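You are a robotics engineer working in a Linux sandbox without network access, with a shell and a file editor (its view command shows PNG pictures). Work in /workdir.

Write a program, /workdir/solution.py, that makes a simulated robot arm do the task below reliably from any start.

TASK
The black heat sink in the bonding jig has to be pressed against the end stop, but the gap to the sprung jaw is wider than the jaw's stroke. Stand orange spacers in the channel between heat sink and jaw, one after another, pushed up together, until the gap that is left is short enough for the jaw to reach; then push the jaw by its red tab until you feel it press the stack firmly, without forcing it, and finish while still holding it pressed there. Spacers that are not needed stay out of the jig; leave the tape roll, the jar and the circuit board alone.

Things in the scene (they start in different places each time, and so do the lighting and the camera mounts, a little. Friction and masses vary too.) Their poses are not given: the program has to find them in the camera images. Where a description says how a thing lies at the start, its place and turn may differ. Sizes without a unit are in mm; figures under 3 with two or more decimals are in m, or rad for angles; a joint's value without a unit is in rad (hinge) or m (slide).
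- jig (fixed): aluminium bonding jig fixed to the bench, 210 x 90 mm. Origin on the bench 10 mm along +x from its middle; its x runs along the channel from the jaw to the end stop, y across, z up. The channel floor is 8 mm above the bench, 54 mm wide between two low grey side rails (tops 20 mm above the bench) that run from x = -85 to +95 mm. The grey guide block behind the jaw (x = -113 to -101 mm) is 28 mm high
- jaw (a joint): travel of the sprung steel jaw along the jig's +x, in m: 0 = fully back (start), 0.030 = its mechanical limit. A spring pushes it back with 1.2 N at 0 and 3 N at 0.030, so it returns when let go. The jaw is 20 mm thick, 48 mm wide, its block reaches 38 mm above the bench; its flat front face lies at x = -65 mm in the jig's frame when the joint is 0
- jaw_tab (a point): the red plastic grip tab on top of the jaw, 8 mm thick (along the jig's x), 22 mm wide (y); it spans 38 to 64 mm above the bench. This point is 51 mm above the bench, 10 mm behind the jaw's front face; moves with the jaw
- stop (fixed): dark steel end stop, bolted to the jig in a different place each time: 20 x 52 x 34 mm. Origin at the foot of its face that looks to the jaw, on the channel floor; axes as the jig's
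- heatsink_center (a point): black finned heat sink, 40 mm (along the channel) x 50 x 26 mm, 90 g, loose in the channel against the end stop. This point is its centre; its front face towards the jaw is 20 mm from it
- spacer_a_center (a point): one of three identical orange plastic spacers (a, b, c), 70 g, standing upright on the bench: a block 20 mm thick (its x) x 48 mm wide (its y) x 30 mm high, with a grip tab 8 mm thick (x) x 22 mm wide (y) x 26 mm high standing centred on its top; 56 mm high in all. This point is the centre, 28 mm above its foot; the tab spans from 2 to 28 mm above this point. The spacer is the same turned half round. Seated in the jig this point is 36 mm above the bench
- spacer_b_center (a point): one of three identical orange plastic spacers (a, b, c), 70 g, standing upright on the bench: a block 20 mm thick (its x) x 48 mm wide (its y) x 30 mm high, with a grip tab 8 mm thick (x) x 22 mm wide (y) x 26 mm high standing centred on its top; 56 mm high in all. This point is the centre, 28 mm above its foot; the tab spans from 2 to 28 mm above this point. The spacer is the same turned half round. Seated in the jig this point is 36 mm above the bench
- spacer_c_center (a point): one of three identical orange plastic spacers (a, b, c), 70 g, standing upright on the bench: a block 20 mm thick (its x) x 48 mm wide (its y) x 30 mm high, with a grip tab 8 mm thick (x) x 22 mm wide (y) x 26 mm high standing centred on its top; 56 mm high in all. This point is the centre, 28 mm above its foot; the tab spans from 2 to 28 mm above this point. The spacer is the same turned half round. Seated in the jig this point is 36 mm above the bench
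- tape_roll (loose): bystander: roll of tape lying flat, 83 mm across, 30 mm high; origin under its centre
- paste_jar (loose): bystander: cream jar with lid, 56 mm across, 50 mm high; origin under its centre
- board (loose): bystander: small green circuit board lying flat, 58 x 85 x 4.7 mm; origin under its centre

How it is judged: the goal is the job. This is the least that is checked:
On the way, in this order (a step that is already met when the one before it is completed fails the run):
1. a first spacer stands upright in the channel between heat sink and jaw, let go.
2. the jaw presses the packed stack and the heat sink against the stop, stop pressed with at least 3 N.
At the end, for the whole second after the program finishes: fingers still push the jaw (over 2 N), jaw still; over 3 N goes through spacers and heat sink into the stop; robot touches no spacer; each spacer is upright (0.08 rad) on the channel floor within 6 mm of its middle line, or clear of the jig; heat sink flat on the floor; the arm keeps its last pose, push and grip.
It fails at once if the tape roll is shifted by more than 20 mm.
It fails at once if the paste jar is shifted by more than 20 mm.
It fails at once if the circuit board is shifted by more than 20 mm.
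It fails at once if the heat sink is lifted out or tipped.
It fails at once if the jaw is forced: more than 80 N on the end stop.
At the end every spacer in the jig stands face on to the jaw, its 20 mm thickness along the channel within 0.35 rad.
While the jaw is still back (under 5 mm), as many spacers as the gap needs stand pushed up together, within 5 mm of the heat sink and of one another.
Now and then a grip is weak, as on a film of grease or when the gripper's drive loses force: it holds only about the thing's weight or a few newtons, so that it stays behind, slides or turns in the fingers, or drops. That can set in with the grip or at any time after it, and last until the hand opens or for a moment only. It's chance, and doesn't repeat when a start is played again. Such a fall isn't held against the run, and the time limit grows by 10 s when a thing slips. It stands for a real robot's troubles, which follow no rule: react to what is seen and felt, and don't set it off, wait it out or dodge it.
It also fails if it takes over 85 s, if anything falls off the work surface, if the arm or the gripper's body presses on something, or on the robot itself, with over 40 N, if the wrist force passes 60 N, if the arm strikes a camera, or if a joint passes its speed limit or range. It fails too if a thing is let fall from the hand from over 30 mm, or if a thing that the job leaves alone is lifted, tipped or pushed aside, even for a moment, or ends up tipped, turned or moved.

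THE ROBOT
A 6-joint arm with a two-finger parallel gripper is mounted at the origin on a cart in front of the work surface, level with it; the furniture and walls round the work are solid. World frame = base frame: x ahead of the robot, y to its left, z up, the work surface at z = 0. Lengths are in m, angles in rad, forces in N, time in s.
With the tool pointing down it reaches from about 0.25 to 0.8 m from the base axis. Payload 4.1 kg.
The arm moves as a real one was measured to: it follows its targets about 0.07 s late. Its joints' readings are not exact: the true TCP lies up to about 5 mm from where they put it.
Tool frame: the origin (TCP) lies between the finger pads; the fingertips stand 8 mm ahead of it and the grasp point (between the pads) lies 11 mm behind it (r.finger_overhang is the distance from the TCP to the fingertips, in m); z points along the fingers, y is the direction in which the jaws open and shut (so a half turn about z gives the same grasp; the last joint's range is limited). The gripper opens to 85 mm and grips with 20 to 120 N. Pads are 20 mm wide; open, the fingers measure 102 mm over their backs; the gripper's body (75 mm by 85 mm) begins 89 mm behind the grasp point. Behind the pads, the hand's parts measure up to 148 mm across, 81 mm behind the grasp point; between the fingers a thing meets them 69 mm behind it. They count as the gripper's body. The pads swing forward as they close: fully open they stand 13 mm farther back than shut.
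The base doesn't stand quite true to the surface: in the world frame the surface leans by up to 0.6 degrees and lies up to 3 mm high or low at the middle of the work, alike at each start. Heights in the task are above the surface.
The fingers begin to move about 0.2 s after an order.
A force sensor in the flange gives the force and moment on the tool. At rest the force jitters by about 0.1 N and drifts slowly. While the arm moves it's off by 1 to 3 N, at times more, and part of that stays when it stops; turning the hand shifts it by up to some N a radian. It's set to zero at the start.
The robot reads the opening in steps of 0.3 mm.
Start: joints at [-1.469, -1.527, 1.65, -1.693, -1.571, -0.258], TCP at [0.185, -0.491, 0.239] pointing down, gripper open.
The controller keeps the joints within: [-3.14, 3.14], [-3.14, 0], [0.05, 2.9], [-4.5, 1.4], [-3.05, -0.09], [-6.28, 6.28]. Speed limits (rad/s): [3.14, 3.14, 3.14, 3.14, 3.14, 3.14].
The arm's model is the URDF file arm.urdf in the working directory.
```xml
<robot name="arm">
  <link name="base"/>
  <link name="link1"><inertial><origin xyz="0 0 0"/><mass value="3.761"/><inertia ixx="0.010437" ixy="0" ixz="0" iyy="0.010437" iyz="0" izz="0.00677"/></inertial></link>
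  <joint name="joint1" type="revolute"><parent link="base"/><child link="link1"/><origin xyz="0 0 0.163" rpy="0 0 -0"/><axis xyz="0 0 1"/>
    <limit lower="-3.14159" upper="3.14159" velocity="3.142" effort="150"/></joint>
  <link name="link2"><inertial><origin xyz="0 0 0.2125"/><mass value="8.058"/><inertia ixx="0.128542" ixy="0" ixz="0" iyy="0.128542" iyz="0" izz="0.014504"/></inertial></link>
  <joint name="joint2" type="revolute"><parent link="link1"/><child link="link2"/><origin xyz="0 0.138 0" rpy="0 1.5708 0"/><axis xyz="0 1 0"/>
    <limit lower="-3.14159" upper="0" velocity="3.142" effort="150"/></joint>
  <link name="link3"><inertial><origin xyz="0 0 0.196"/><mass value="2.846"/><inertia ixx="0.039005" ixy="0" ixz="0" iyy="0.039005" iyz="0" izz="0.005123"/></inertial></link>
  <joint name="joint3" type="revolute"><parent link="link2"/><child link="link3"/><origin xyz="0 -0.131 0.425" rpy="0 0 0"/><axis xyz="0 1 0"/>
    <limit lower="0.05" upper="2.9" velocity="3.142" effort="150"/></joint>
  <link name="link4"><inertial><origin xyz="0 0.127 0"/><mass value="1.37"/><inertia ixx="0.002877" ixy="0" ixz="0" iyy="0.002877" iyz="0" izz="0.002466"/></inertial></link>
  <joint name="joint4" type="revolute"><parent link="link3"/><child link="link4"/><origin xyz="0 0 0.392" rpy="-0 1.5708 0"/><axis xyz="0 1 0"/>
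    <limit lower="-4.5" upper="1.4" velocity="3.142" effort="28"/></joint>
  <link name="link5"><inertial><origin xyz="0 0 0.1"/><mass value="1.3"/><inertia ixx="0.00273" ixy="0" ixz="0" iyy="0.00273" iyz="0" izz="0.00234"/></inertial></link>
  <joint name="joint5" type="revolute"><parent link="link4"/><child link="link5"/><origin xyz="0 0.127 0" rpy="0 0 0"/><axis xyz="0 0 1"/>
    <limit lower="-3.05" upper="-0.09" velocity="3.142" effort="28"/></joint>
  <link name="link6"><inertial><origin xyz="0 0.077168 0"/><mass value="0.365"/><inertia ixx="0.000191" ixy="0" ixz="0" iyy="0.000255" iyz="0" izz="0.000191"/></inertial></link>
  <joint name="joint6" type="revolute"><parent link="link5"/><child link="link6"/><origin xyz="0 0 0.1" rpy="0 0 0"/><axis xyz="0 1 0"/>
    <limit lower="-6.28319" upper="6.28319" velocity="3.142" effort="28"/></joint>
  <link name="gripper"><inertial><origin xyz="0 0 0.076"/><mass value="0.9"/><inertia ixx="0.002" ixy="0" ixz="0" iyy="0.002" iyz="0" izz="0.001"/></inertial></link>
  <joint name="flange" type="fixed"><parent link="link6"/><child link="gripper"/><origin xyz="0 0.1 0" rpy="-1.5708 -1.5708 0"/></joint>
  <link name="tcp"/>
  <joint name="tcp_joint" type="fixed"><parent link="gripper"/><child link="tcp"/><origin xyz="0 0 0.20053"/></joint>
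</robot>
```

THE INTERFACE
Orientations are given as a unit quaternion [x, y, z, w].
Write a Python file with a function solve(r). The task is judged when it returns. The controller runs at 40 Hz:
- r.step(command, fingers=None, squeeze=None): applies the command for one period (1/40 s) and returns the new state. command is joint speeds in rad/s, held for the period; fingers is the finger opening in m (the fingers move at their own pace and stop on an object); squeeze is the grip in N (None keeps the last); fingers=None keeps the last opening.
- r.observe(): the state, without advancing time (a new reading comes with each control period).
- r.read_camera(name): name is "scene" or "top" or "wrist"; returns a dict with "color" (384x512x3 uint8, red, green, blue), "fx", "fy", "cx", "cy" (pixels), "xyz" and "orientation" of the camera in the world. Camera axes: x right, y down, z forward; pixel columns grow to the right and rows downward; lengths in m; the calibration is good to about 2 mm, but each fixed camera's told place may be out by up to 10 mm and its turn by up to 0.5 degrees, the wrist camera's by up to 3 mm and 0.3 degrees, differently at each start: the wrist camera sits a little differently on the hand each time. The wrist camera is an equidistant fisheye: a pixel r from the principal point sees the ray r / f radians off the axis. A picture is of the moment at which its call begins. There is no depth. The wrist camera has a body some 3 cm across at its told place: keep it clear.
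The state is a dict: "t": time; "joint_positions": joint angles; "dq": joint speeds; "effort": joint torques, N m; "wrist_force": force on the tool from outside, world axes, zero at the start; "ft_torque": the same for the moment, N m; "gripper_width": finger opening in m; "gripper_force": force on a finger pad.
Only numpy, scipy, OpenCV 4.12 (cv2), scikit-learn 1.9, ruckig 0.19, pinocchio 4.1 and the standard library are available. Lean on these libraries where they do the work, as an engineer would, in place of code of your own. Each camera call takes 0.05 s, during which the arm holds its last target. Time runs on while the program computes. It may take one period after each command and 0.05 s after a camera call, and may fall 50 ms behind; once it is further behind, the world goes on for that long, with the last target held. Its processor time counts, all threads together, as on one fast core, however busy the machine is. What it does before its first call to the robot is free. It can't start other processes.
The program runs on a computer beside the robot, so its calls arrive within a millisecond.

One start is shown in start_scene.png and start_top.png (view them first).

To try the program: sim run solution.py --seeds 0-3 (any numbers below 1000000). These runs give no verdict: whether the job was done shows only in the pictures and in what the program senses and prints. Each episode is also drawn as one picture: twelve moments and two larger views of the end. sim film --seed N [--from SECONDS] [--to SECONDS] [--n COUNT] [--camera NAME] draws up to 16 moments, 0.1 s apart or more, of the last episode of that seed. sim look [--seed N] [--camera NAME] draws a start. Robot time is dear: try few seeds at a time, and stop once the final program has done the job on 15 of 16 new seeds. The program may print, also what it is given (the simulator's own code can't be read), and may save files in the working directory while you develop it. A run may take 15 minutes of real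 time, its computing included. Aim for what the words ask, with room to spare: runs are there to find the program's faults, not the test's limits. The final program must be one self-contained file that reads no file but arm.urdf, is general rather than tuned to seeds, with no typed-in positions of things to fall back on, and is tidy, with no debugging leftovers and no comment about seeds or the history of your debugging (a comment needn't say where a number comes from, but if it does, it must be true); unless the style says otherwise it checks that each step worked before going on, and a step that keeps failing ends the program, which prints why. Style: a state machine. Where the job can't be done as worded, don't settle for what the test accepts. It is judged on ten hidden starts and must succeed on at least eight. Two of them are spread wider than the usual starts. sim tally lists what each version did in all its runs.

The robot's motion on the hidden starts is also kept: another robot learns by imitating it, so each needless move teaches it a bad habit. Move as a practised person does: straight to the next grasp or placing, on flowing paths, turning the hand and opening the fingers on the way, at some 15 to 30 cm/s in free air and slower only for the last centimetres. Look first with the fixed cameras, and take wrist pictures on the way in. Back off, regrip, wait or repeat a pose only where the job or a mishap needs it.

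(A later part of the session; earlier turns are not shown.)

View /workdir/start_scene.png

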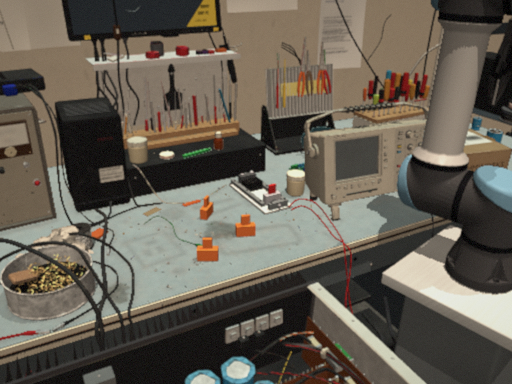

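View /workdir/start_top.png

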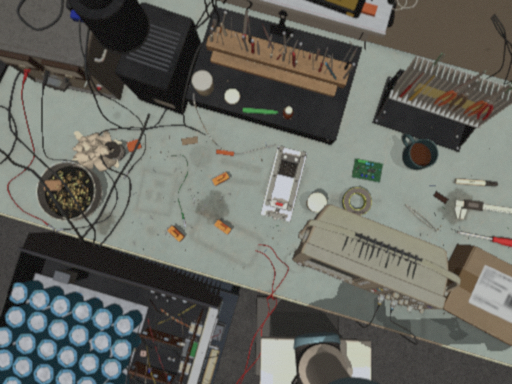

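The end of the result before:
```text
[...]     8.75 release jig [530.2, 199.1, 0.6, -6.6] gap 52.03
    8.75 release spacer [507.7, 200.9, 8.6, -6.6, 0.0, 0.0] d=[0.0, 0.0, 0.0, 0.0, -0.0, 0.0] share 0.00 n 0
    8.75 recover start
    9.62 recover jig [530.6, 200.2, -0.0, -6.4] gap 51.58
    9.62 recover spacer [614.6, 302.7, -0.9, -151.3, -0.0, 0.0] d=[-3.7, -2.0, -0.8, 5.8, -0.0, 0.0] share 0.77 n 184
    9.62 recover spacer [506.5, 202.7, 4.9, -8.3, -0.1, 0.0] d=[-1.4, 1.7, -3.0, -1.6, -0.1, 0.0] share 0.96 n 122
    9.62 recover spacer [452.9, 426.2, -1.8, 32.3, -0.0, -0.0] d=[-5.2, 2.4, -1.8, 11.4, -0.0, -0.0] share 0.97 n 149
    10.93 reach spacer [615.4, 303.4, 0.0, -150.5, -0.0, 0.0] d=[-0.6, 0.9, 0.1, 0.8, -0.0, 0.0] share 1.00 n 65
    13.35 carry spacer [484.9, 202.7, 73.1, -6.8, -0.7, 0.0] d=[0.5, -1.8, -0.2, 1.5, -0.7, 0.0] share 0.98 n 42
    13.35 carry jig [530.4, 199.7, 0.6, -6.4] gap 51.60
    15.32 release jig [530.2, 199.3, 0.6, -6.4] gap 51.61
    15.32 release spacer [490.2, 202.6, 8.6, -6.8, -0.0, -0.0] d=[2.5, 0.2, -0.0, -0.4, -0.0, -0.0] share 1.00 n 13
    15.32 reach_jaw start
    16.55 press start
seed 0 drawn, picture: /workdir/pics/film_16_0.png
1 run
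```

View /workdir/pics/film_16_0.png

```bash
cd /workdir; cat > dev/show.py <<'E'
import sys,pickle;sys.path.insert(0,'dev');sys.path.insert(0,'.')
import numpy as np,cv2,solution as S,viz,pinocchio as pin
from probe import fk
np.set_printoptions(precision=1,suppress=True,linewidth=200)
pics,log,ev=pickle.load(open(sys.argv[1],'rb'))
if len(sys.argv)>2:
    for a,b in zip(sys.argv[2::2],sys.argv[3::2]):
      for c,s,v,q in log:
        if float(a)<=s['t']<=float(b):print('%.3f %-9s'%(s['t'],c),fk(q).translation*1e3,fk(s['joint_positions']).translation*1e3,s['wrist_force'],'%.1f %.1f'%(s['gripper_width']*1e3,s['gripper_force']))
ims=[]
for p in pics:
    if p['name']!='wrist':continue
    v=S.View(p,True);so=S.spacer_solids([pin.SE3(h) for h in p.get('fits',[])])
    if 'jig' in p: so+=S.Jig(pin.SE3(p['jig'][0]),p['jig'][1]).solids()[3:]
    im=viz.draw(S,v,so)[330:930,420:920].copy();cv2.putText(im,'%s %.1f'%(p['state'],p['s']['t']),(5,20),0,.7,(255,255,0),2);ims.append(im)
ims=ims[-12:]
while len(ims)%4:ims.append(ims[0]*0)
cv2.imwrite('pics/a.png',np.vstack([np.hstack(ims[i:i+4]) for i in range(0,len(ims),4)])[...,::-1])
E
python dev/show.py data/r_0.4845_0.2021.pkl 4.2 5.7 7.2 8.9 14.2 15.4 16.3 19
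```

View /workdir/pics/a.png

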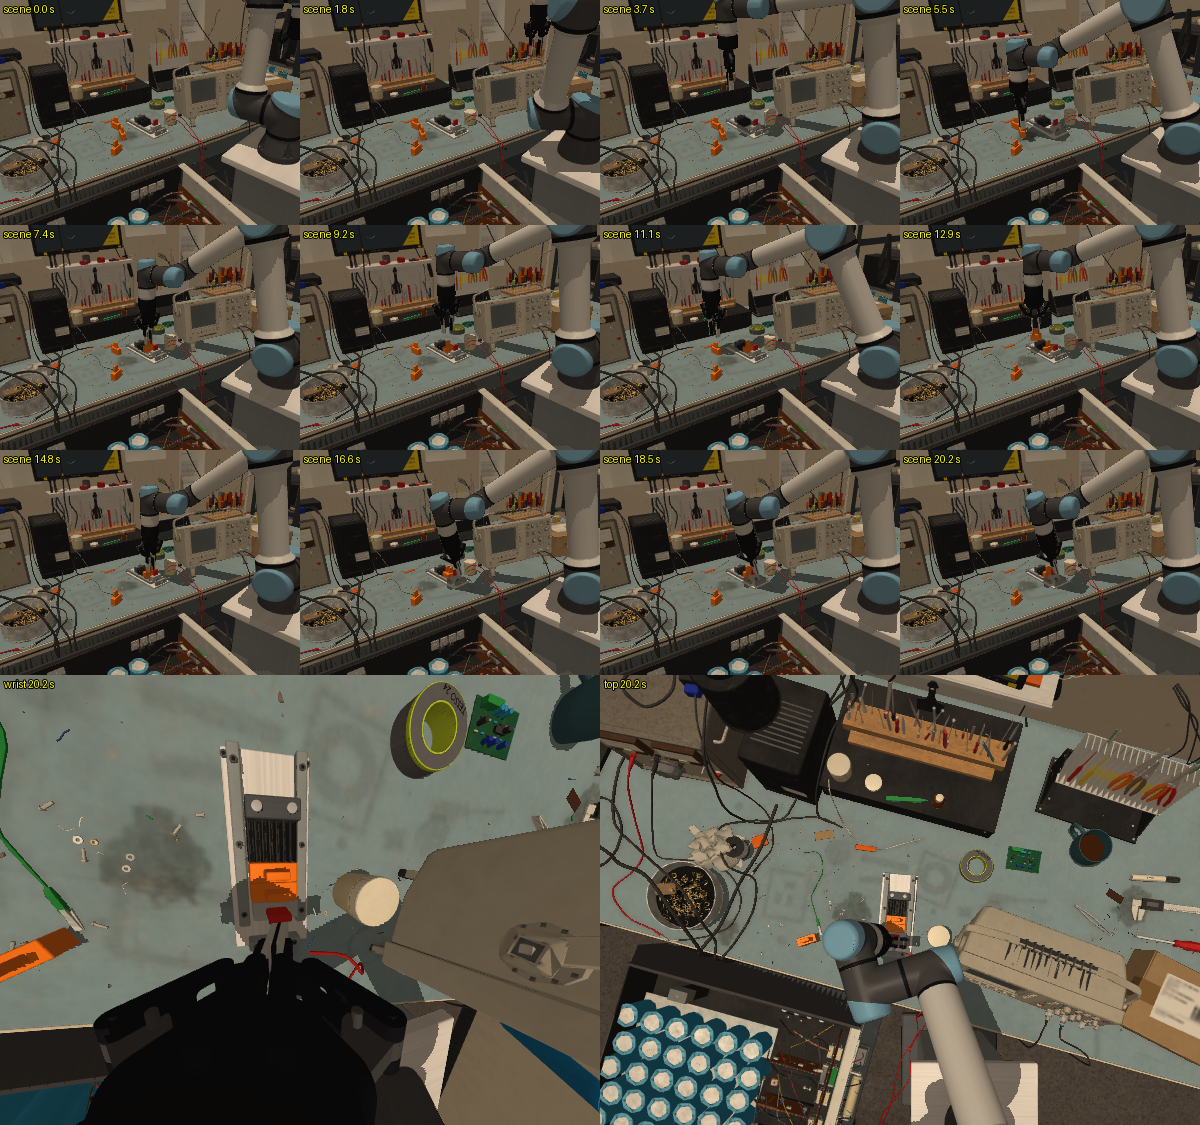

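```text
4.200 reach     [528.6 335.  118.6] [528.6 335.  129.7] [-5.  -9.3  0.8] 40.1 0.0
4.225 reach     [528.6 335.  114.7] [528.6 335.  125.1] [-5.3 -9.7  0.1] 40.1 0.0
4.250 reach     [528.6 335.  111.5] [528.5 335.  120.7] [-5.4 -9.3  0.1] 40.1 0.0
4.275 reach     [528.6 335.  108.8] [528.4 334.9 116.7] [-5.5 -8.6 -0.3] 40.1 0.0
4.300 reach     [528.6 335.  106.5] [528.4 334.9 113.1] [-5.4 -8.8 -1. ] 40.1 0.0
4.325 reach     [528.6 335.  104.5] [528.3 334.9 110.2] [-6.7 -8.5 -0.9] 40.1 0.0
4.350 reach     [528.6 335.  102.3] [528.3 334.9 107.6] [-5.8 -9.4 -1.5] 40.1 0.0
4.375 reach     [528.6 335.  100. ] [528.4 334.9 105.3] [-6.4 -7.8 -0. ] 40.1 0.0
4.450 reach     [528.6 335.   97.5] [528.3 334.9 100.3] [-5.6 -8.5 -1.1] 40.1 0.0
4.475 reach     [528.7 335.   94.7] [528.4 334.9  99.3] [-5.6 -8.1  1. ] 40.1 0.0
4.500 reach     [529.  335.   91.9] [528.7 335.   97.9] [-5.7 -8.7  1.3] 40.1 0.0
4.525 reach     [529.3 335.1  89.1] [529.  335.1  95.8] [-5.5 -8.   1. ] 40.1 0.0
4.550 reach     [529.4 335.1  86.3] [529.2 335.1  93.3] [-5.1 -7.7 -0.1] 40.1 0.0
4.575 reach     [529.4 335.1  83.5] [529.3 335.1  90.5] [-5.7 -8.3 -0.5] 40.1 0.0
4.600 reach     [529.4 335.1  80.8] [529.4 335.1  87.7] [-5.3 -8.1  0.1] 40.1 0.0
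4.625 reach     [529.4 335.1  78. ] [529.4 335.1  84.9] [-5.2 -9.2 -0. ] 40.1 0.0
4.650 reach     [529.4 335.1  75.3] [529.4 335.1  82.1] [-5.2 -8.6 -0.4] 40.1 0.0
4.675 reach     [529.4 335.1  72.5] [529.4 335.1  79.3] [-5.8 -9.  -0. ] 40.1 0.0
4.700 reach     [529.4 335.1  69.8] [529.4 335.1  76.6] [-6.1 -9.1  0.5] 40.1 0.0
4.725 reach     [529.4 335.1  67. ] [529.4 335.1  73.8] [-5.8 -8.5 -0.1] 40.1 0.0
4.750 reach     [529.4 335.1  64.3] [529.4 335.1  71.1] [-6.  -9.5  0.4] 40.1 0.0
4.775 reach     [529.4 335.1  61.5] [529.4 335.1  68.3] [-6.3 -9.4  0.3] 40.1 0.0
4.800 reach     [529.4 335.1  58.8] [529.4 335.1  65.6] [-6.1 -8.7 -0.5] 40.1 0.0
4.825 reach     [529.4 335.1  56. ] [529.4 335.1  62.8] [-5.5 -8.5 -0.7] 40.1 0.0
4.850 reach     [529.4 335.1  53.3] [529.4 335.1  60.1] [-5.6 -9.4 -0.4] 40.1 0.0
4.875 reach     [529.4 335.1  50.6] [529.4 335.1  57.3] [-5.8 -9.  -0.2] 40.1 0.0
4.900 reach     [529.4 335.1  48.2] [529.4 335.1  54.6] [-5.4 -9.   0.1] 40.1 0.0
4.925 close     [529.4 335.1  46.1] [529.4 335.1  51.9] [-5.5 -8.1 -0. ] 40.1 0.0
4.950 close     [529.4 335.1  44.6] [529.3 335.1  49.4] [-5.4 -8.5 -0.7] 40.1 0.0
4.975 close     [529.4 335.1  43.7] [529.3 335.1  47.3] [-5.8 -9.1 -1.1] 40.1 0.0
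5.000 close     [529.4 335.1  43.2] [529.2 335.   45.5] [-5.6 -8.9 -1.1] 40.1 0.0
5.025 close     [529.4 335.1  43. ] [529.2 335.   44.3] [-5.7 -8.6 -1. ] 40.1 0.0
5.050 close     [529.4 335.1  43. ] [529.2 335.   43.4] [-5.7 -8.7 -0.6] 40.1 0.0
5.075 close     [529.4 335.1  43. ] [529.2 335.   43. ] [-5.6 -9.  -0.6] 40.1 0.0
5.100 close     [529.4 335.1  43. ] [529.2 335.   42.8] [-5.9 -8.7 -0.3] 40.1 0.0
5.125 close     [529.4 335.1  43. ] [529.2 335.   42.8] [-6.2 -8.7 -0.1] 37.5 0.0
5.150 close     [529.4 335.1  43. ] [529.3 335.1  42.8] [-6.1 -8.7 -0.1] 33.9 0.0
5.175 close     [529.4 335.1  43. ] [529.3 335.1  42.9] [-6.1 -9.   0.2] 30.3 0.0
5.200 close     [529.4 335.1  43. ] [529.3 335.1  42.9] [-6.1 -8.9 -0. ] 26.6 0.0
5.225 close     [529.4 335.1  43. ] [529.3 335.1  42.9] [-6.1 -8.6  0.2] 22.7 0.0
5.250 close     [529.4 335.1  43. ] [529.5 335.1  43.1] [ -8.  -10.    6.7] 19.7 32.2
5.275 carry     [529.4 335.1  43. ] [529.6 335.2  43.2] [-6.2 -8.6  2.1] 19.7 32.3
5.300 carry     [529.4 335.1  43.2] [529.5 335.2  43.2] [-5.4 -8.3  1.5] 19.7 32.2
5.325 carry     [529.4 335.1  43.7] [529.5 335.2  43.3] [-5.6 -8.6 -0. ] 19.7 32.1
5.350 carry     [529.4 335.1  44.7] [529.4 335.1  43.3] [-5.8 -8.5 -0.8] 19.7 32.0
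5.375 carry     [529.4 335.1  46.3] [529.3 335.1  43.6] [-6.  -8.4 -1.5] 19.7 32.0
5.400 carry     [529.4 335.1  48.6] [529.2 335.   44.4] [-6.1 -8.3 -2.7] 19.7 32.0
5.425 carry     [529.4 335.1  51.7] [529.1 335.   45.6] [-6.  -8.8 -2.6] 19.7 32.0
5.450 carry     [529.4 335.1  55.5] [529.  335.   47.6] [-6.1 -8.6 -2.3] 19.7 32.0
5.475 carry     [529.4 335.1  60. ] [529.  334.9  50.2] [-6.  -8.6 -2.6] 19.7 32.0
5.500 carry     [529.4 335.1  65.1] [528.9 334.9  53.6] [-6.6 -9.1 -2.8] 19.7 32.0
5.525 carry     [529.4 335.1  70.6] [528.9 334.9  57.7] [-6.  -9.  -1.5] 19.7 32.0
5.550 carry     [529.4 335.1  76.4] [529.  334.9  62.5] [-5.9 -7.8 -0.7] 19.7 32.0
5.575 carry     [529.4 335.1  82.3] [529.  335.   67.7] [-6.3 -8.5 -1.2] 19.7 32.0
5.600 carry     [529.4 335.1  88.1] [529.1 335.   73.3] [-6.1 -8.1 -1. ] 19.7 32.0
5.625 carry     [529.3 335.   93.7] [529.2 335.   79.2] [-6.2 -8.1 -1.4] 19.7 32.0
5.650 carry     [529.3 334.6  98.9] [529.3 335.   85. ] [-6.6 -8.4 -0.1] 19.7 32.0
5.675 carry     [529.2 334.  103.6] [529.3 334.9  90.7] [-5.2 -8.2  0.2] 19.7 32.0
5.700 carry     [529.  333.  107.6] [529.4 334.7  96.1] [-5.5 -8.3  0.3] 19.7 32.0
7.200 carry     [504.5 203.2  70.9] [504.4 203.2  76.1] [-5.9 -1.7 -0.7] 19.7 32.0
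7.225 carry     [504.5 203.2  68.8] [504.4 203.2  74. ] [-5.6 -2.  -0.8] 19.7 32.0
7.250 carry     [504.5 203.2  66.7] [504.4 203.2  71.8] [-6.  -2.1 -1.7] 19.7 32.0
7.275 carry     [504.5 203.2  64.5] [504.4 203.2  69.7] [-5.6 -2.4 -1.2] 19.7 32.0
7.300 carry     [504.5 203.2  62.4] [504.4 203.2  67.6] [-5.8 -2.6 -1.1] 19.7 32.0
7.325 carry     [504.5 203.2  60.4] [504.4 203.2  65.5] [-5.3 -2.  -0.9] 19.7 32.0
7.350 carry     [504.5 203.2  58.6] [504.4 203.2  63.4] [-5.1 -2.1 -0.2] 19.7 32.0
7.375 carry     [504.5 203.2  57.3] [504.4 203.2  61.4] [-5.2 -2.  -1. ] 19.7 32.0
7.400 carry     [504.5 203.2  56.4] [504.4 203.2  59.5] [-5.8 -2.1 -0.7] 19.7 32.0
7.425 carry     [504.5 203.2  56. ] [504.3 203.2  58.1] [-6.2 -1.8 -1.8] 19.7 32.0
7.450 seat      [504.8 203.2  55.8] [504.3 203.2  57. ] [-5.7 -2.  -1.9] 19.7 32.0
7.475 seat      [505.1 203.2  55.8] [504.3 203.2  56.2] [-5.7 -1.9 -1.7] 19.7 32.0
7.500 seat      [505.4 203.2  55.8] [504.5 203.1  55.8] [-5.6 -2.  -1. ] 19.7 32.0
7.525 seat      [505.7 203.1  55.8] [504.8 203.1  55.7] [-5.4 -1.8 -1. ] 19.7 32.0
7.550 seat      [506.  203.1  55.8] [505.1 203.1  55.6] [-5.4 -1.6 -0.8] 19.7 32.0
7.575 seat      [506.3 203.1  55.8] [505.4 203.1  55.7] [-5.4 -1.7 -1. ] 19.7 32.0
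7.600 seat      [506.6 203.1  55.8] [505.7 203.1  55.7] [-5.5 -1.8 -1. ] 19.7 32.0
7.625 seat      [506.9 203.1  55.8] [506.1 203.1  55.7] [-5.7 -1.7 -1.4] 19.7 32.0
7.650 seat      [507.2 203.   55.8] [506.4 203.1  55.7] [-5.7 -2.1 -0.9] 19.7 32.0
7.675 seat      [507.5 203.   55.8] [506.7 203.1  55.8] [-5.9 -1.8 -0.9] 19.7 32.0
7.700 seat      [507.8 203.   55.8] [507.  203.   55.8] [-5.7 -1.8 -1.1] 19.7 32.0
7.725 seat      [508.1 203.   55.8] [507.3 203.   55.8] [-6.1 -1.7 -1.3] 19.7 32.0
7.750 seat      [508.4 203.   55.8] [507.6 203.   55.8] [-6.1 -1.8 -1.1] 19.7 32.0
7.775 seat      [508.7 202.9  55.8] [507.9 203.   55.8] [-5.9 -1.6 -1. ] 19.7 32.0
7.800 seat      [509.  202.9  55.8] [508.1 203.   55.7] [-7.2 -1.7 -0.6] 19.7 32.0
7.825 seat      [509.3 202.9  55.8] [508.3 202.9  55.7] [-8.5 -2.1 -0.6] 19.7 32.0
7.850 seat      [509.6 202.9  55.8] [508.5 202.9  55.6] [-9.4 -2.2 -0.1] 19.7 32.0
7.875 seat      [508.5 202.9  55.6] [508.6 202.9  55.6] [-10.1  -1.6   0.3] 19.7 32.1
7.900 seat      [508.5 202.9  55.3] [508.5 203.   55.5] [-9.5 -1.5  0.1] 19.7 32.0
7.925 seat      [508.3 202.9  55. ] [508.3 203.   55.4] [-8.3 -1.5  0. ] 19.7 32.0
7.950 seat      [508.2 203.   54.7] [508.2 203.   55.2] [-7.7 -1.7 -0.2] 19.7 32.0
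7.975 seat      [508.2 203.   54.4] [508.1 203.   55. ] [-7.4 -2.1 -0.5] 19.7 32.0
8.000 seat      [508.2 203.   54.1] [508.1 203.   54.7] [-7.1 -2.  -0.4] 19.7 32.0
8.025 seat      [508.2 203.   53.8] [508.  203.   54.5] [-6.7 -2.  -0.6] 19.7 32.0
8.050 seat      [508.2 203.   53.5] [508.  203.   54.2] [-6.4 -1.5 -0.8] 19.7 32.0
8.075 seat      [508.2 203.   53.2] [508.  203.   53.9] [-6.3 -1.4 -0.6] 19.7 32.0
8.100 seat      [508.2 203.   52.9] [508.  203.   53.6] [-5.8 -1.6 -0.4] 19.7 32.0
8.125 seat      [508.2 203.   52.6] [508.1 203.   53.3] [-6.4 -1.8 -0.5] 19.7 32.0
8.150 seat      [508.2 203.   52.3] [508.1 203.   53. ] [-6.4 -2.1 -0.7] 20.1 27.9
8.175 seat      [508.2 203.   52. ] [508.1 203.   52.7] [-5.8 -1.7 -0.4] 21.7 4.2
8.200 seat      [508.2 203.   51.7] [508.1 203.   52.4] [-6.1 -2.   0.5] 21.7 4.3
8.225 seat      [508.2 203.   51.4] [508.2 203.   52.2] [-6.2 -2.   0.9] 21.7 4.3
8.250 seat      [508.2 203.   51.1] [508.2 203.   51.9] [-6.  -2.5  0.8] 21.7 4.3
8.275 seat      [508.2 203.   50.8] [508.2 203.   51.6] [-5.8 -2.   0.7] 21.7 5.3
8.300 seat      [508.2 203.   50.5] [508.2 203.   51.3] [-5.7 -2.2  0.8] 21.7 6.4
8.325 seat      [508.2 203.   50.2] [508.2 203.   51. ] [-6.  -2.9  1.3] 21.4 6.7
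8.350 seat      [508.2 203.   49.9] [508.2 203.   50.7] [-6.2 -2.7  1.4] 21.4 6.9
8.375 seat      [508.2 203.   49.6] [508.2 203.   50.4] [-5.9 -2.5  0.6] 21.4 6.9
8.400 seat      [508.2 203.   49.3] [508.2 203.   50.1] [-6.1 -2.3  1.1] 21.4 7.0
8.425 seat      [508.2 203.   49. ] [508.2 203.   49.8] [-6.  -2.3  1. ] 21.4 7.0
8.450 seat      [508.2 203.   48.7] [508.2 203.   49.5] [-6.1 -2.   1.2] 21.4 7.0
8.475 seat      [508.2 203.   48.4] [508.2 203.   49.2] [-5.8 -2.3  1. ] 21.4 7.1
8.500 release   [508.2 203.   48.4] [508.2 203.   48.9] [-5.4 -1.9  0.7] 21.4 7.1
8.525 release   [508.2 203.   48.4] [508.2 202.9  48.7] [-5.8 -2.   0.4] 21.4 7.2
8.550 release   [508.2 203.   48.4] [508.2 202.9  48.6] [-5.7 -1.9  0.5] 21.4 7.2
8.575 release   [508.2 203.   48.4] [508.2 202.9  48.5] [-5.7 -2.1  0.6] 21.4 7.2
8.600 release   [508.2 203.   48.4] [508.2 202.9  48.5] [-5.7 -2.1  0.8] 21.4 7.2
8.625 release   [508.2 203.   48.4] [508.2 202.9  48.5] [-5.7 -2.2  0.6] 21.4 7.2
8.650 release   [508.2 203.   48.4] [508.2 202.9  48.5] [-5.7 -2.2  0.5] 21.4 7.2
8.675 release   [508.2 203.   48.4] [508.2 202.9  48.5] [-5.9 -2.1  0.5] 21.4 7.2
8.700 release   [508.2 203.   48.4] [508.2 202.9  48.5] [-5.7 -2.   0. ] 24.0 0.0
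8.725 release   [508.2 203.   48.4] [508.2 203.   48.4] [-5.6 -2.   0. ] 27.6 0.0
8.750 release   [508.2 203.   48.4] [508.2 203.   48.4] [-5.8 -2.  -0.1] 31.3 0.0
8.825 recover   [508.2 203.   48.5] [508.2 203.   48.4] [-5.7 -2.  -0. ] 37.8 0.0
8.850 recover   [508.2 203.   48.9] [508.2 203.   48.5] [-5.7 -1.9 -0.2] 37.8 0.0
8.875 recover   [508.2 203.   49.8] [508.1 202.9  48.5] [-5.8 -2.1 -0.8] 37.8 0.0
8.900 recover   [508.2 203.   51.8] [508.1 202.9  48.9] [-5.8 -2.3 -1.2] 37.8 0.0
14.200 seat      [483.1 204.6  55.4] [482.4 204.6  55.8] [-6.1 -2.  -1.7] 19.7 32.0
14.225 seat      [483.4 204.6  55.4] [482.5 204.5  55.4] [-6.1 -1.7 -1.4] 19.7 32.0
14.250 seat      [483.7 204.6  55.4] [482.8 204.5  55.2] [-5.9 -2.  -1. ] 19.7 32.0
14.275 seat      [484.  204.6  55.4] [483.1 204.5  55.2] [-6.  -2.2 -1. ] 19.7 32.0
14.300 seat      [484.3 204.5  55.4] [483.4 204.5  55.2] [-5.9 -1.9 -0.9] 19.7 32.0
14.325 seat      [484.6 204.5  55.4] [483.8 204.5  55.2] [-5.8 -2.  -1.1] 19.7 32.0
14.350 seat      [484.9 204.5  55.4] [484.1 204.5  55.2] [-5.7 -2.1 -1. ] 19.7 32.0
14.375 seat      [485.2 204.5  55.4] [484.4 204.5  55.3] [-5.8 -2.4 -0.8] 19.7 32.0
14.400 seat      [485.5 204.5  55.4] [484.7 204.5  55.3] [-5.5 -2.7 -1.1] 19.7 32.0
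14.425 seat      [485.8 204.4  55.4] [485.  204.5  55.3] [-5.9 -2.4 -1.2] 19.7 32.0
14.450 seat      [486.1 204.4  55.4] [485.3 204.5  55.3] [-6.  -2.3 -1.1] 19.7 32.0
14.475 seat      [486.4 204.4  55.4] [485.6 204.4  55.3] [-5.7 -2.3 -1. ] 19.7 32.0
14.500 seat      [486.7 204.4  55.4] [485.9 204.4  55.3] [-5.8 -1.9 -0.7] 19.7 32.0
14.525 seat      [487.  204.4  55.4] [486.2 204.4  55.3] [-6.  -2.1 -0.7] 19.7 32.0
14.550 seat      [487.3 204.3  55.4] [486.5 204.4  55.3] [-6.1 -2.2 -1.1] 19.7 32.0
14.575 seat      [487.6 204.3  55.4] [486.8 204.4  55.3] [-6.  -2.4 -0.9] 19.7 32.0
14.600 seat      [487.9 204.3  55.4] [487.1 204.3  55.3] [-5.9 -2.  -1.1] 19.7 32.0
14.625 seat      [488.2 204.3  55.4] [487.4 204.3  55.3] [-7.  -2.5 -1. ] 19.7 32.1
14.650 seat      [488.5 204.3  55.4] [487.6 204.3  55.3] [-8.2 -2.3 -0.8] 19.7 32.1
14.675 seat      [488.8 204.2  55.4] [487.8 204.3  55.2] [-9.2 -1.9 -0.7] 19.7 32.1
14.700 seat      [487.8 204.3  55.2] [487.9 204.3  55.1] [-10.   -1.9  -0.1] 19.7 32.1
14.725 seat      [487.8 204.3  54.9] [487.9 204.3  55. ] [-9.5 -2.  -0.4] 19.7 32.1
14.750 seat      [487.6 204.3  54.6] [487.7 204.4  54.9] [-8.6 -1.9 -0.5] 19.7 32.1
14.775 seat      [487.5 204.3  54.3] [487.6 204.4  54.8] [-7.4 -1.8 -0.5] 19.7 32.1
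14.800 seat      [487.5 204.3  54. ] [487.5 204.4  54.6] [-7.1 -2.  -0.7] 19.7 32.1
14.825 seat      [487.5 204.3  53.7] [487.4 204.4  54.3] [-6.9 -1.9 -0.7] 19.7 32.1
14.850 seat      [487.5 204.3  53.4] [487.4 204.4  54. ] [-6.7 -2.2 -1. ] 19.7 32.1
14.875 seat      [487.5 204.3  53.1] [487.4 204.4  53.7] [-6.4 -2.4 -1. ] 19.7 32.1
14.900 seat      [487.5 204.3  52.8] [487.3 204.3  53.4] [-6.6 -2.3 -0.9] 19.7 32.1
14.925 seat      [487.5 204.3  52.5] [487.3 204.3  53.1] [-6.3 -2.4 -1.2] 19.7 32.1
14.950 seat      [487.5 204.3  52.2] [487.3 204.3  52.8] [-6.6 -2.1 -1. ] 19.7 32.1
14.975 seat      [487.5 204.3  51.9] [487.3 204.3  52.5] [-6.7 -1.8 -0.9] 19.7 32.1
15.000 seat      [487.5 204.3  51.6] [487.4 204.4  52.3] [-8.8 -1.   7.8] 19.7 32.8
15.025 seat      [487.4 204.4  52.3] [487.5 204.4  52.2] [-10.8  -1.4  12.8] 19.7 33.2
15.050 release   [487.4 204.4  52.3] [487.5 204.5  52.3] [-9.6 -2.   8. ] 19.7 32.8
15.075 release   [487.4 204.4  52.3] [487.4 204.4  52.4] [-8.1 -2.   3.4] 19.7 32.4
15.100 release   [487.4 204.4  52.3] [487.4 204.4  52.4] [-7.4 -1.8  2.4] 19.7 32.3
15.125 release   [487.4 204.4  52.3] [487.4 204.4  52.4] [-7.6 -1.9  2.3] 19.7 32.3
15.150 release   [487.4 204.4  52.3] [487.4 204.4  52.4] [-7.7 -1.9  2.3] 19.7 32.3
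15.175 release   [487.4 204.4  52.3] [487.4 204.4  52.4] [-7.4 -1.9  2.5] 19.7 32.3
15.200 release   [487.4 204.4  52.3] [487.4 204.4  52.4] [-7.5 -2.1  2.4] 19.7 32.3
15.225 release   [487.4 204.4  52.3] [487.4 204.4  52.4] [-7.5 -1.8  2.8] 19.7 32.3
15.250 release   [487.4 204.4  52.3] [487.3 204.4  52.4] [-6.5 -2.  -0.7] 22.0 1.3
15.275 release   [487.4 204.4  52.3] [487.3 204.4  52.3] [-5.9 -2.3  0. ] 25.7 0.0
15.300 release   [487.4 204.4  52.3] [487.4 204.4  52.3] [-5.8 -2.3  0. ] 29.3 0.0
15.325 release   [487.4 204.4  52.3] [487.4 204.4  52.3] [-5.9 -2.2  0.1] 33.2 0.0
15.400 reach_jaw [487.4 204.4  52.3] [487.4 204.4  52.3] [-6.  -2.2 -0. ] 37.8 0.0
16.300 reach_jaw [433.5 207.7  69.4] [433.5 207.9  76.2] [-5.6 -3.4 -1.1] 0.0 0.0
16.325 reach_jaw [433.5 207.7  66.6] [433.5 207.8  73.4] [-5.6 -2.6 -0.5] 0.0 0.0
16.350 reach_jaw [433.5 207.7  63.9] [433.5 207.8  70.7] [-6.  -3.2 -0.7] 0.0 0.0
16.375 reach_jaw [433.5 207.7  61.4] [433.5 207.8  67.9] [-6.1 -3.1 -1. ] 0.0 0.0
16.400 reach_jaw [433.5 207.7  59.1] [433.5 207.7  65.2] [-6.8 -3.2 -0.7] 0.0 0.0
16.425 reach_jaw [433.5 207.7  57.4] [433.5 207.7  62.7] [-6.5 -3.3 -1.1] 0.0 0.0
16.450 reach_jaw [433.5 207.7  56.3] [433.4 207.7  60.4] [-6.2 -3.  -1.5] 0.0 0.0
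16.475 reach_jaw [433.5 207.7  55.7] [433.4 207.7  58.4] [-5.6 -2.  -1.7] 0.0 0.0
16.500 reach_jaw [433.5 207.7  55.4] [433.3 207.6  57.1] [-5.6 -2.2 -1.7] 0.0 0.0
16.525 reach_jaw [433.5 207.7  55.3] [433.3 207.6  56.2] [-5.8 -2.2 -1.4] 0.0 0.0
16.550 reach_jaw [433.5 207.7  55.3] [433.3 207.6  55.6] [-5.9 -2.  -1.4] 0.0 0.0
16.575 press     [433.5 207.7  55.3] [433.3 207.6  55.3] [-5.8 -2.4 -1.2] 0.0 0.0
16.600 press     [433.7 207.7  55.3] [433.4 207.7  55.2] [-5.8 -2.4 -0.7] 0.0 0.0
16.625 press     [434.2 207.7  55.3] [433.5 207.6  55.2] [-6.1 -2.2 -0.9] 0.0 0.0
16.650 press     [435.  207.6  55.3] [433.7 207.6  55.2] [-6.3 -2.2 -0.8] 0.0 0.0
16.675 press     [436.  207.6  55.3] [434.1 207.6  55.3] [-6.5 -2.1 -0.6] 0.0 0.0
16.700 press     [437.  207.5  55.3] [434.8 207.6  55.3] [-6.8 -1.9 -0.9] 0.0 0.0
16.725 press     [438.  207.4  55.3] [435.6 207.6  55.3] [-6.1 -1.8 -1.2] 0.0 0.0
16.750 press     [439.  207.4  55.3] [436.5 207.5  55.3] [-6.4 -2.1 -0.8] 0.0 0.0
16.775 press     [440.  207.3  55.3] [437.5 207.5  55.4] [-6.2 -2.4 -0.9] 0.0 0.0
16.800 press     [441.  207.2  55.3] [438.5 207.4  55.4] [-5.6 -2.3 -1. ] 0.0 0.0
16.825 press     [442.  207.2  55.3] [439.5 207.3  55.4] [-5.5 -2.1 -0.4] 0.0 0.0
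16.850 press     [443.  207.1  55.3] [440.5 207.3  55.4] [-5.9 -2.4 -0.3] 0.0 0.0
16.875 press     [444.  207.   55.3] [441.5 207.2  55.4] [-5.5 -2.7 -0.5] 0.0 0.0
16.900 press     [445.  207.   55.3] [442.5 207.1  55.3] [-5.1 -2.6 -0.9] 0.0 0.0
16.925 press     [446.  206.9  55.3] [443.5 207.1  55.3] [-7.5 -2.9  0.1] 0.0 1.0
16.950 press     [446.9 206.9  55.3] [444.4 207.   55.3] [-8.3 -3.1  0.6] 0.0 1.1
16.975 press     [447.6 206.8  55.3] [445.3 206.9  55.3] [-8.5 -2.7  0.8] 0.0 1.1
17.000 press     [448.  206.8  55.3] [446.2 206.9  55.3] [-7.8 -2.9  0.9] 0.0 1.1
17.025 press     [448.3 206.8  55.3] [447.  206.8  55.3] [-8.  -2.5  1.5] 0.0 1.0
17.050 press     [448.6 206.8  55.3] [447.5 206.8  55.3] [-7.5 -2.7  1.4] 0.0 1.0
17.075 press     [448.8 206.7  55.3] [448.  206.8  55.3] [-7.5 -2.3  1.4] 0.0 1.0
17.100 press     [449.  206.7  55.3] [448.3 206.7  55.3] [-7.5 -2.2  1.4] 0.0 1.0
17.125 press     [449.2 206.7  55.3] [448.6 206.7  55.3] [-8.  -2.5  1.6] 0.0 1.0
17.150 press     [449.5 206.7  55.3] [448.8 206.7  55.3] [-8.3 -2.6  1.1] 0.0 1.0
17.175 press     [449.7 206.7  55.3] [449.  206.7  55.3] [-8.1 -2.5  0.9] 0.0 1.0
17.200 press     [449.9 206.7  55.3] [449.2 206.7  55.3] [-8.  -2.9  0.6] 0.0 1.0
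17.225 press     [450.1 206.7  55.3] [449.4 206.7  55.3] [-8.1 -3.   0.6] 0.0 1.0
17.250 press     [450.3 206.6  55.3] [449.7 206.6  55.3] [-8.6 -2.8  0.7] 0.0 1.0
17.275 press     [450.6 206.6  55.3] [449.9 206.6  55.3] [-7.9 -3.   0.5] 0.0 1.0
17.300 press     [450.8 206.6  55.3] [450.1 206.6  55.3] [-8.4 -3.   0.5] 0.0 1.0
17.325 press     [451.  206.6  55.3] [450.3 206.6  55.3] [-8.3 -3.   0.3] 0.0 1.0
17.350 press     [451.2 206.6  55.3] [450.5 206.6  55.3] [-8.1 -3.2  0.4] 0.0 1.0
17.375 press     [451.5 206.6  55.3] [450.8 206.6  55.3] [-8.1 -3.3  0.4] 0.0 1.0
17.400 press     [451.7 206.6  55.3] [451.  206.5  55.3] [-8.5 -3.3  0.6] 0.0 1.1
17.425 press     [451.9 206.5  55.3] [451.2 206.5  55.3] [-8.4 -3.3  0.4] 0.0 1.1
17.450 press     [452.1 206.5  55.3] [451.4 206.5  55.3] [-8.6 -3.5  0.5] 0.0 1.1
17.475 press     [452.4 206.5  55.3] [451.7 206.5  55.3] [-8.3 -3.2  0.2] 0.0 1.1
17.500 press     [452.6 206.5  55.3] [451.9 206.5  55.3] [-8.5 -3.7  0.3] 0.0 1.1
17.525 press     [452.8 206.5  55.3] [452.1 206.5  55.3] [-8.6 -3.3  0.1] 0.0 1.1
17.550 press     [453.  206.5  55.3] [452.3 206.4  55.3] [-8.4 -3.3 -0.1] 0.0 1.1
17.575 press     [453.3 206.4  55.3] [452.5 206.4  55.3] [-8.7 -3.2 -0.1] 0.0 1.1
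17.600 press     [453.5 206.4  55.3] [452.8 206.4  55.3] [-8.7 -3.3 -0.3] 0.0 1.1
17.625 press     [453.7 206.4  55.3] [453.  206.4  55.3] [-8.6 -3.1 -0.2] 0.0 1.1
17.650 press     [453.9 206.4  55.3] [453.2 206.4  55.3] [-8.6 -3.4 -0.2] 0.0 1.1
17.675 press     [454.2 206.4  55.3] [453.4 206.4  55.3] [-8.9 -3.2  0.1] 0.0 1.1
17.700 press     [454.4 206.4  55.3] [453.7 206.3  55.3] [-8.9 -3.1  0.3] 0.0 1.1
17.725 press     [454.6 206.4  55.3] [453.9 206.3  55.3] [-9.  -2.8  0.3] 0.0 1.1
17.750 press     [454.8 206.3  55.3] [454.1 206.3  55.3] [-8.9 -2.9  0.5] 0.0 1.1
17.775 press     [455.1 206.3  55.3] [454.3 206.3  55.3] [-8.7 -2.8  0.5] 0.0 1.2
17.800 press     [455.3 206.3  55.3] [454.6 206.3  55.3] [-8.7 -2.7  0.9] 0.0 1.2
17.825 press     [455.5 206.3  55.3] [454.8 206.3  55.3] [-8.6 -3.   0.9] 0.0 1.2
17.850 press     [455.7 206.3  55.3] [455.  206.2  55.3] [-8.9 -2.6  0.5] 0.0 1.3
17.875 press     [456.  206.3  55.3] [455.2 206.2  55.3] [-8.9 -2.9  0.7] 0.0 1.4
17.900 press     [456.2 206.3  55.3] [455.4 206.2  55.3] [-12.4  -2.4   3.5] 0.0 3.2
17.925 press     [456.4 206.2  55.3] [455.4 206.2  55.3] [-14.8  -2.3   6.1] 0.0 4.4
17.950 press     [456.5 206.2  55.3] [455.5 206.2  55.3] [-17.   -2.1   8. ] 0.0 5.5
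17.975 press     [456.5 206.2  55.3] [455.5 206.2  55.3] [-18.5  -2.1   9.3] 0.0 6.2
18.000 press     [456.5 206.2  55.3] [455.6 206.2  55.3] [-18.9  -2.2   9.7] 0.0 6.5
18.025 press     [456.6 206.2  55.3] [455.6 206.2  55.3] [-19.1  -2.4   9.9] 0.0 6.7
18.050 press     [456.6 206.2  55.3] [455.6 206.2  55.3] [-19.4  -2.5   9.8] 0.0 6.8
18.075 press     [456.6 206.2  55.3] [455.6 206.2  55.3] [-19.5  -2.4   9.9] 0.0 6.9
18.100 press     [456.6 206.2  55.3] [455.6 206.2  55.3] [-19.6  -2.6   9.8] 0.0 6.9
18.125 press     [456.6 206.2  55.3] [455.6 206.2  55.3] [-19.8  -2.4  10. ] 0.0 7.0
18.150 press     [456.7 206.2  55.3] [455.6 206.2  55.3] [-19.9  -2.5  10.1] 0.0 7.1
18.175 press     [456.7 206.2  55.3] [455.6 206.2  55.3] [-19.9  -2.4  10. ] 0.0 7.2
18.200 press     [456.7 206.2  55.3] [455.6 206.2  55.3] [-20.3  -2.5  10.1] 0.0 7.2
18.225 press     [456.7 206.2  55.3] [455.6 206.2  55.3] [-20.5  -2.7  10.4] 0.0 7.3
18.250 press     [456.7 206.2  55.3] [455.6 206.2  55.3] [-20.7  -2.6  10.6] 0.0 7.4
18.275 press     [456.7 206.2  55.3] [455.6 206.2  55.3] [-20.8  -2.5  10.4] 0.0 7.4
18.300 press     [456.7 206.2  55.3] [455.6 206.2  55.3] [-20.5  -2.6  10.6] 0.0 7.5
18.325 press     [456.7 206.2  55.3] [455.6 206.2  55.3] [-20.8  -2.6  10.6] 0.0 7.5
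18.350 end       [456.7 206.2  55.3] [455.6 206.2  55.3] [-20.9  -2.6  10.6] 0.0 7.5
18.375 end       [456.7 206.2  55.3] [455.6 206.2  55.3] [-21.1  -2.4  10.8] 0.0 7.6
18.400 end       [456.7 206.2  55.3] [455.6 206.2  55.3] [-20.8  -2.6  10.6] 0.0 7.6
18.425 end       [456.7 206.2  55.3] [455.6 206.2  55.3] [-20.9  -2.5  10.9] 0.0 7.6
18.450 end       [456.7 206.2  55.3] [455.6 206.2  55.3] [-21.1  -2.7  10.7] 0.0 7.6
18.475 end       [456.7 206.2  55.3] [455.6 206.2  55.3] [-20.9  -2.7  10.7] 0.0 7.6
18.500 end       [456.7 206.2  55.3] [455.6 206.2  55.3] [-21.   -2.8  10.8] 0.0 7.6
18.525 end       [456.7 206.2  55.3] [455.6 206.2  55.3] [-21.   -2.7  10.9] 0.0 7.6
18.550 end       [456.7 206.2  55.3] [455.6 206.2  55.3] [-20.8  -2.5  10.7] 0.0 7.6
18.575 end       [456.7 206.2  55.3] [455.6 206.2  55.3] [-21.   -2.6  10.9] 0.0 7.6
18.600 end       [456.7 206.2  55.3] [455.6 206.2  55.3] [-21.1  -2.6  10.9] 0.0 7.6
18.625 end       [456.7 206.2  55.3] [455.6 206.2  55.3] [-21.   -2.6  10.4] 0.0 7.6
18.650 end       [456.7 206.2  55.3] [455.6 206.2  55.3] [-20.9  -2.5  10.5] 0.0 7.6
18.675 end       [456.7 206.2  55.3] [455.6 206.2  55.3] [-20.9  -2.6  10.7] 0.0 7.6
18.700 end       [456.7 206.2  55.3] [455.6 206.2  55.3] [-20.8  -2.6  10.6] 0.0 7.6
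18.725 end       [456.7 206.2  55.3] [455.6 206.2  55.3] [-21.   -2.5  10.7] 0.0 7.6
18.750 end       [456.7 206.2  55.3] [455.6 206.2  55.3] [-20.9  -2.6  10.6] 0.0 7.6
18.775 end       [456.7 206.2  55.3] [455.6 206.2  55.3] [-21.1  -2.6  10.6] 0.0 7.6
18.800 end       [456.7 206.2  55.3] [455.6 206.2  55.3] [-21.   -2.7  10.4] 0.0 7.6
18.825 end       [456.7 206.2  55.3] [455.6 206.2  55.3] [-20.8  -2.8  10.7] 0.0 7.6
```

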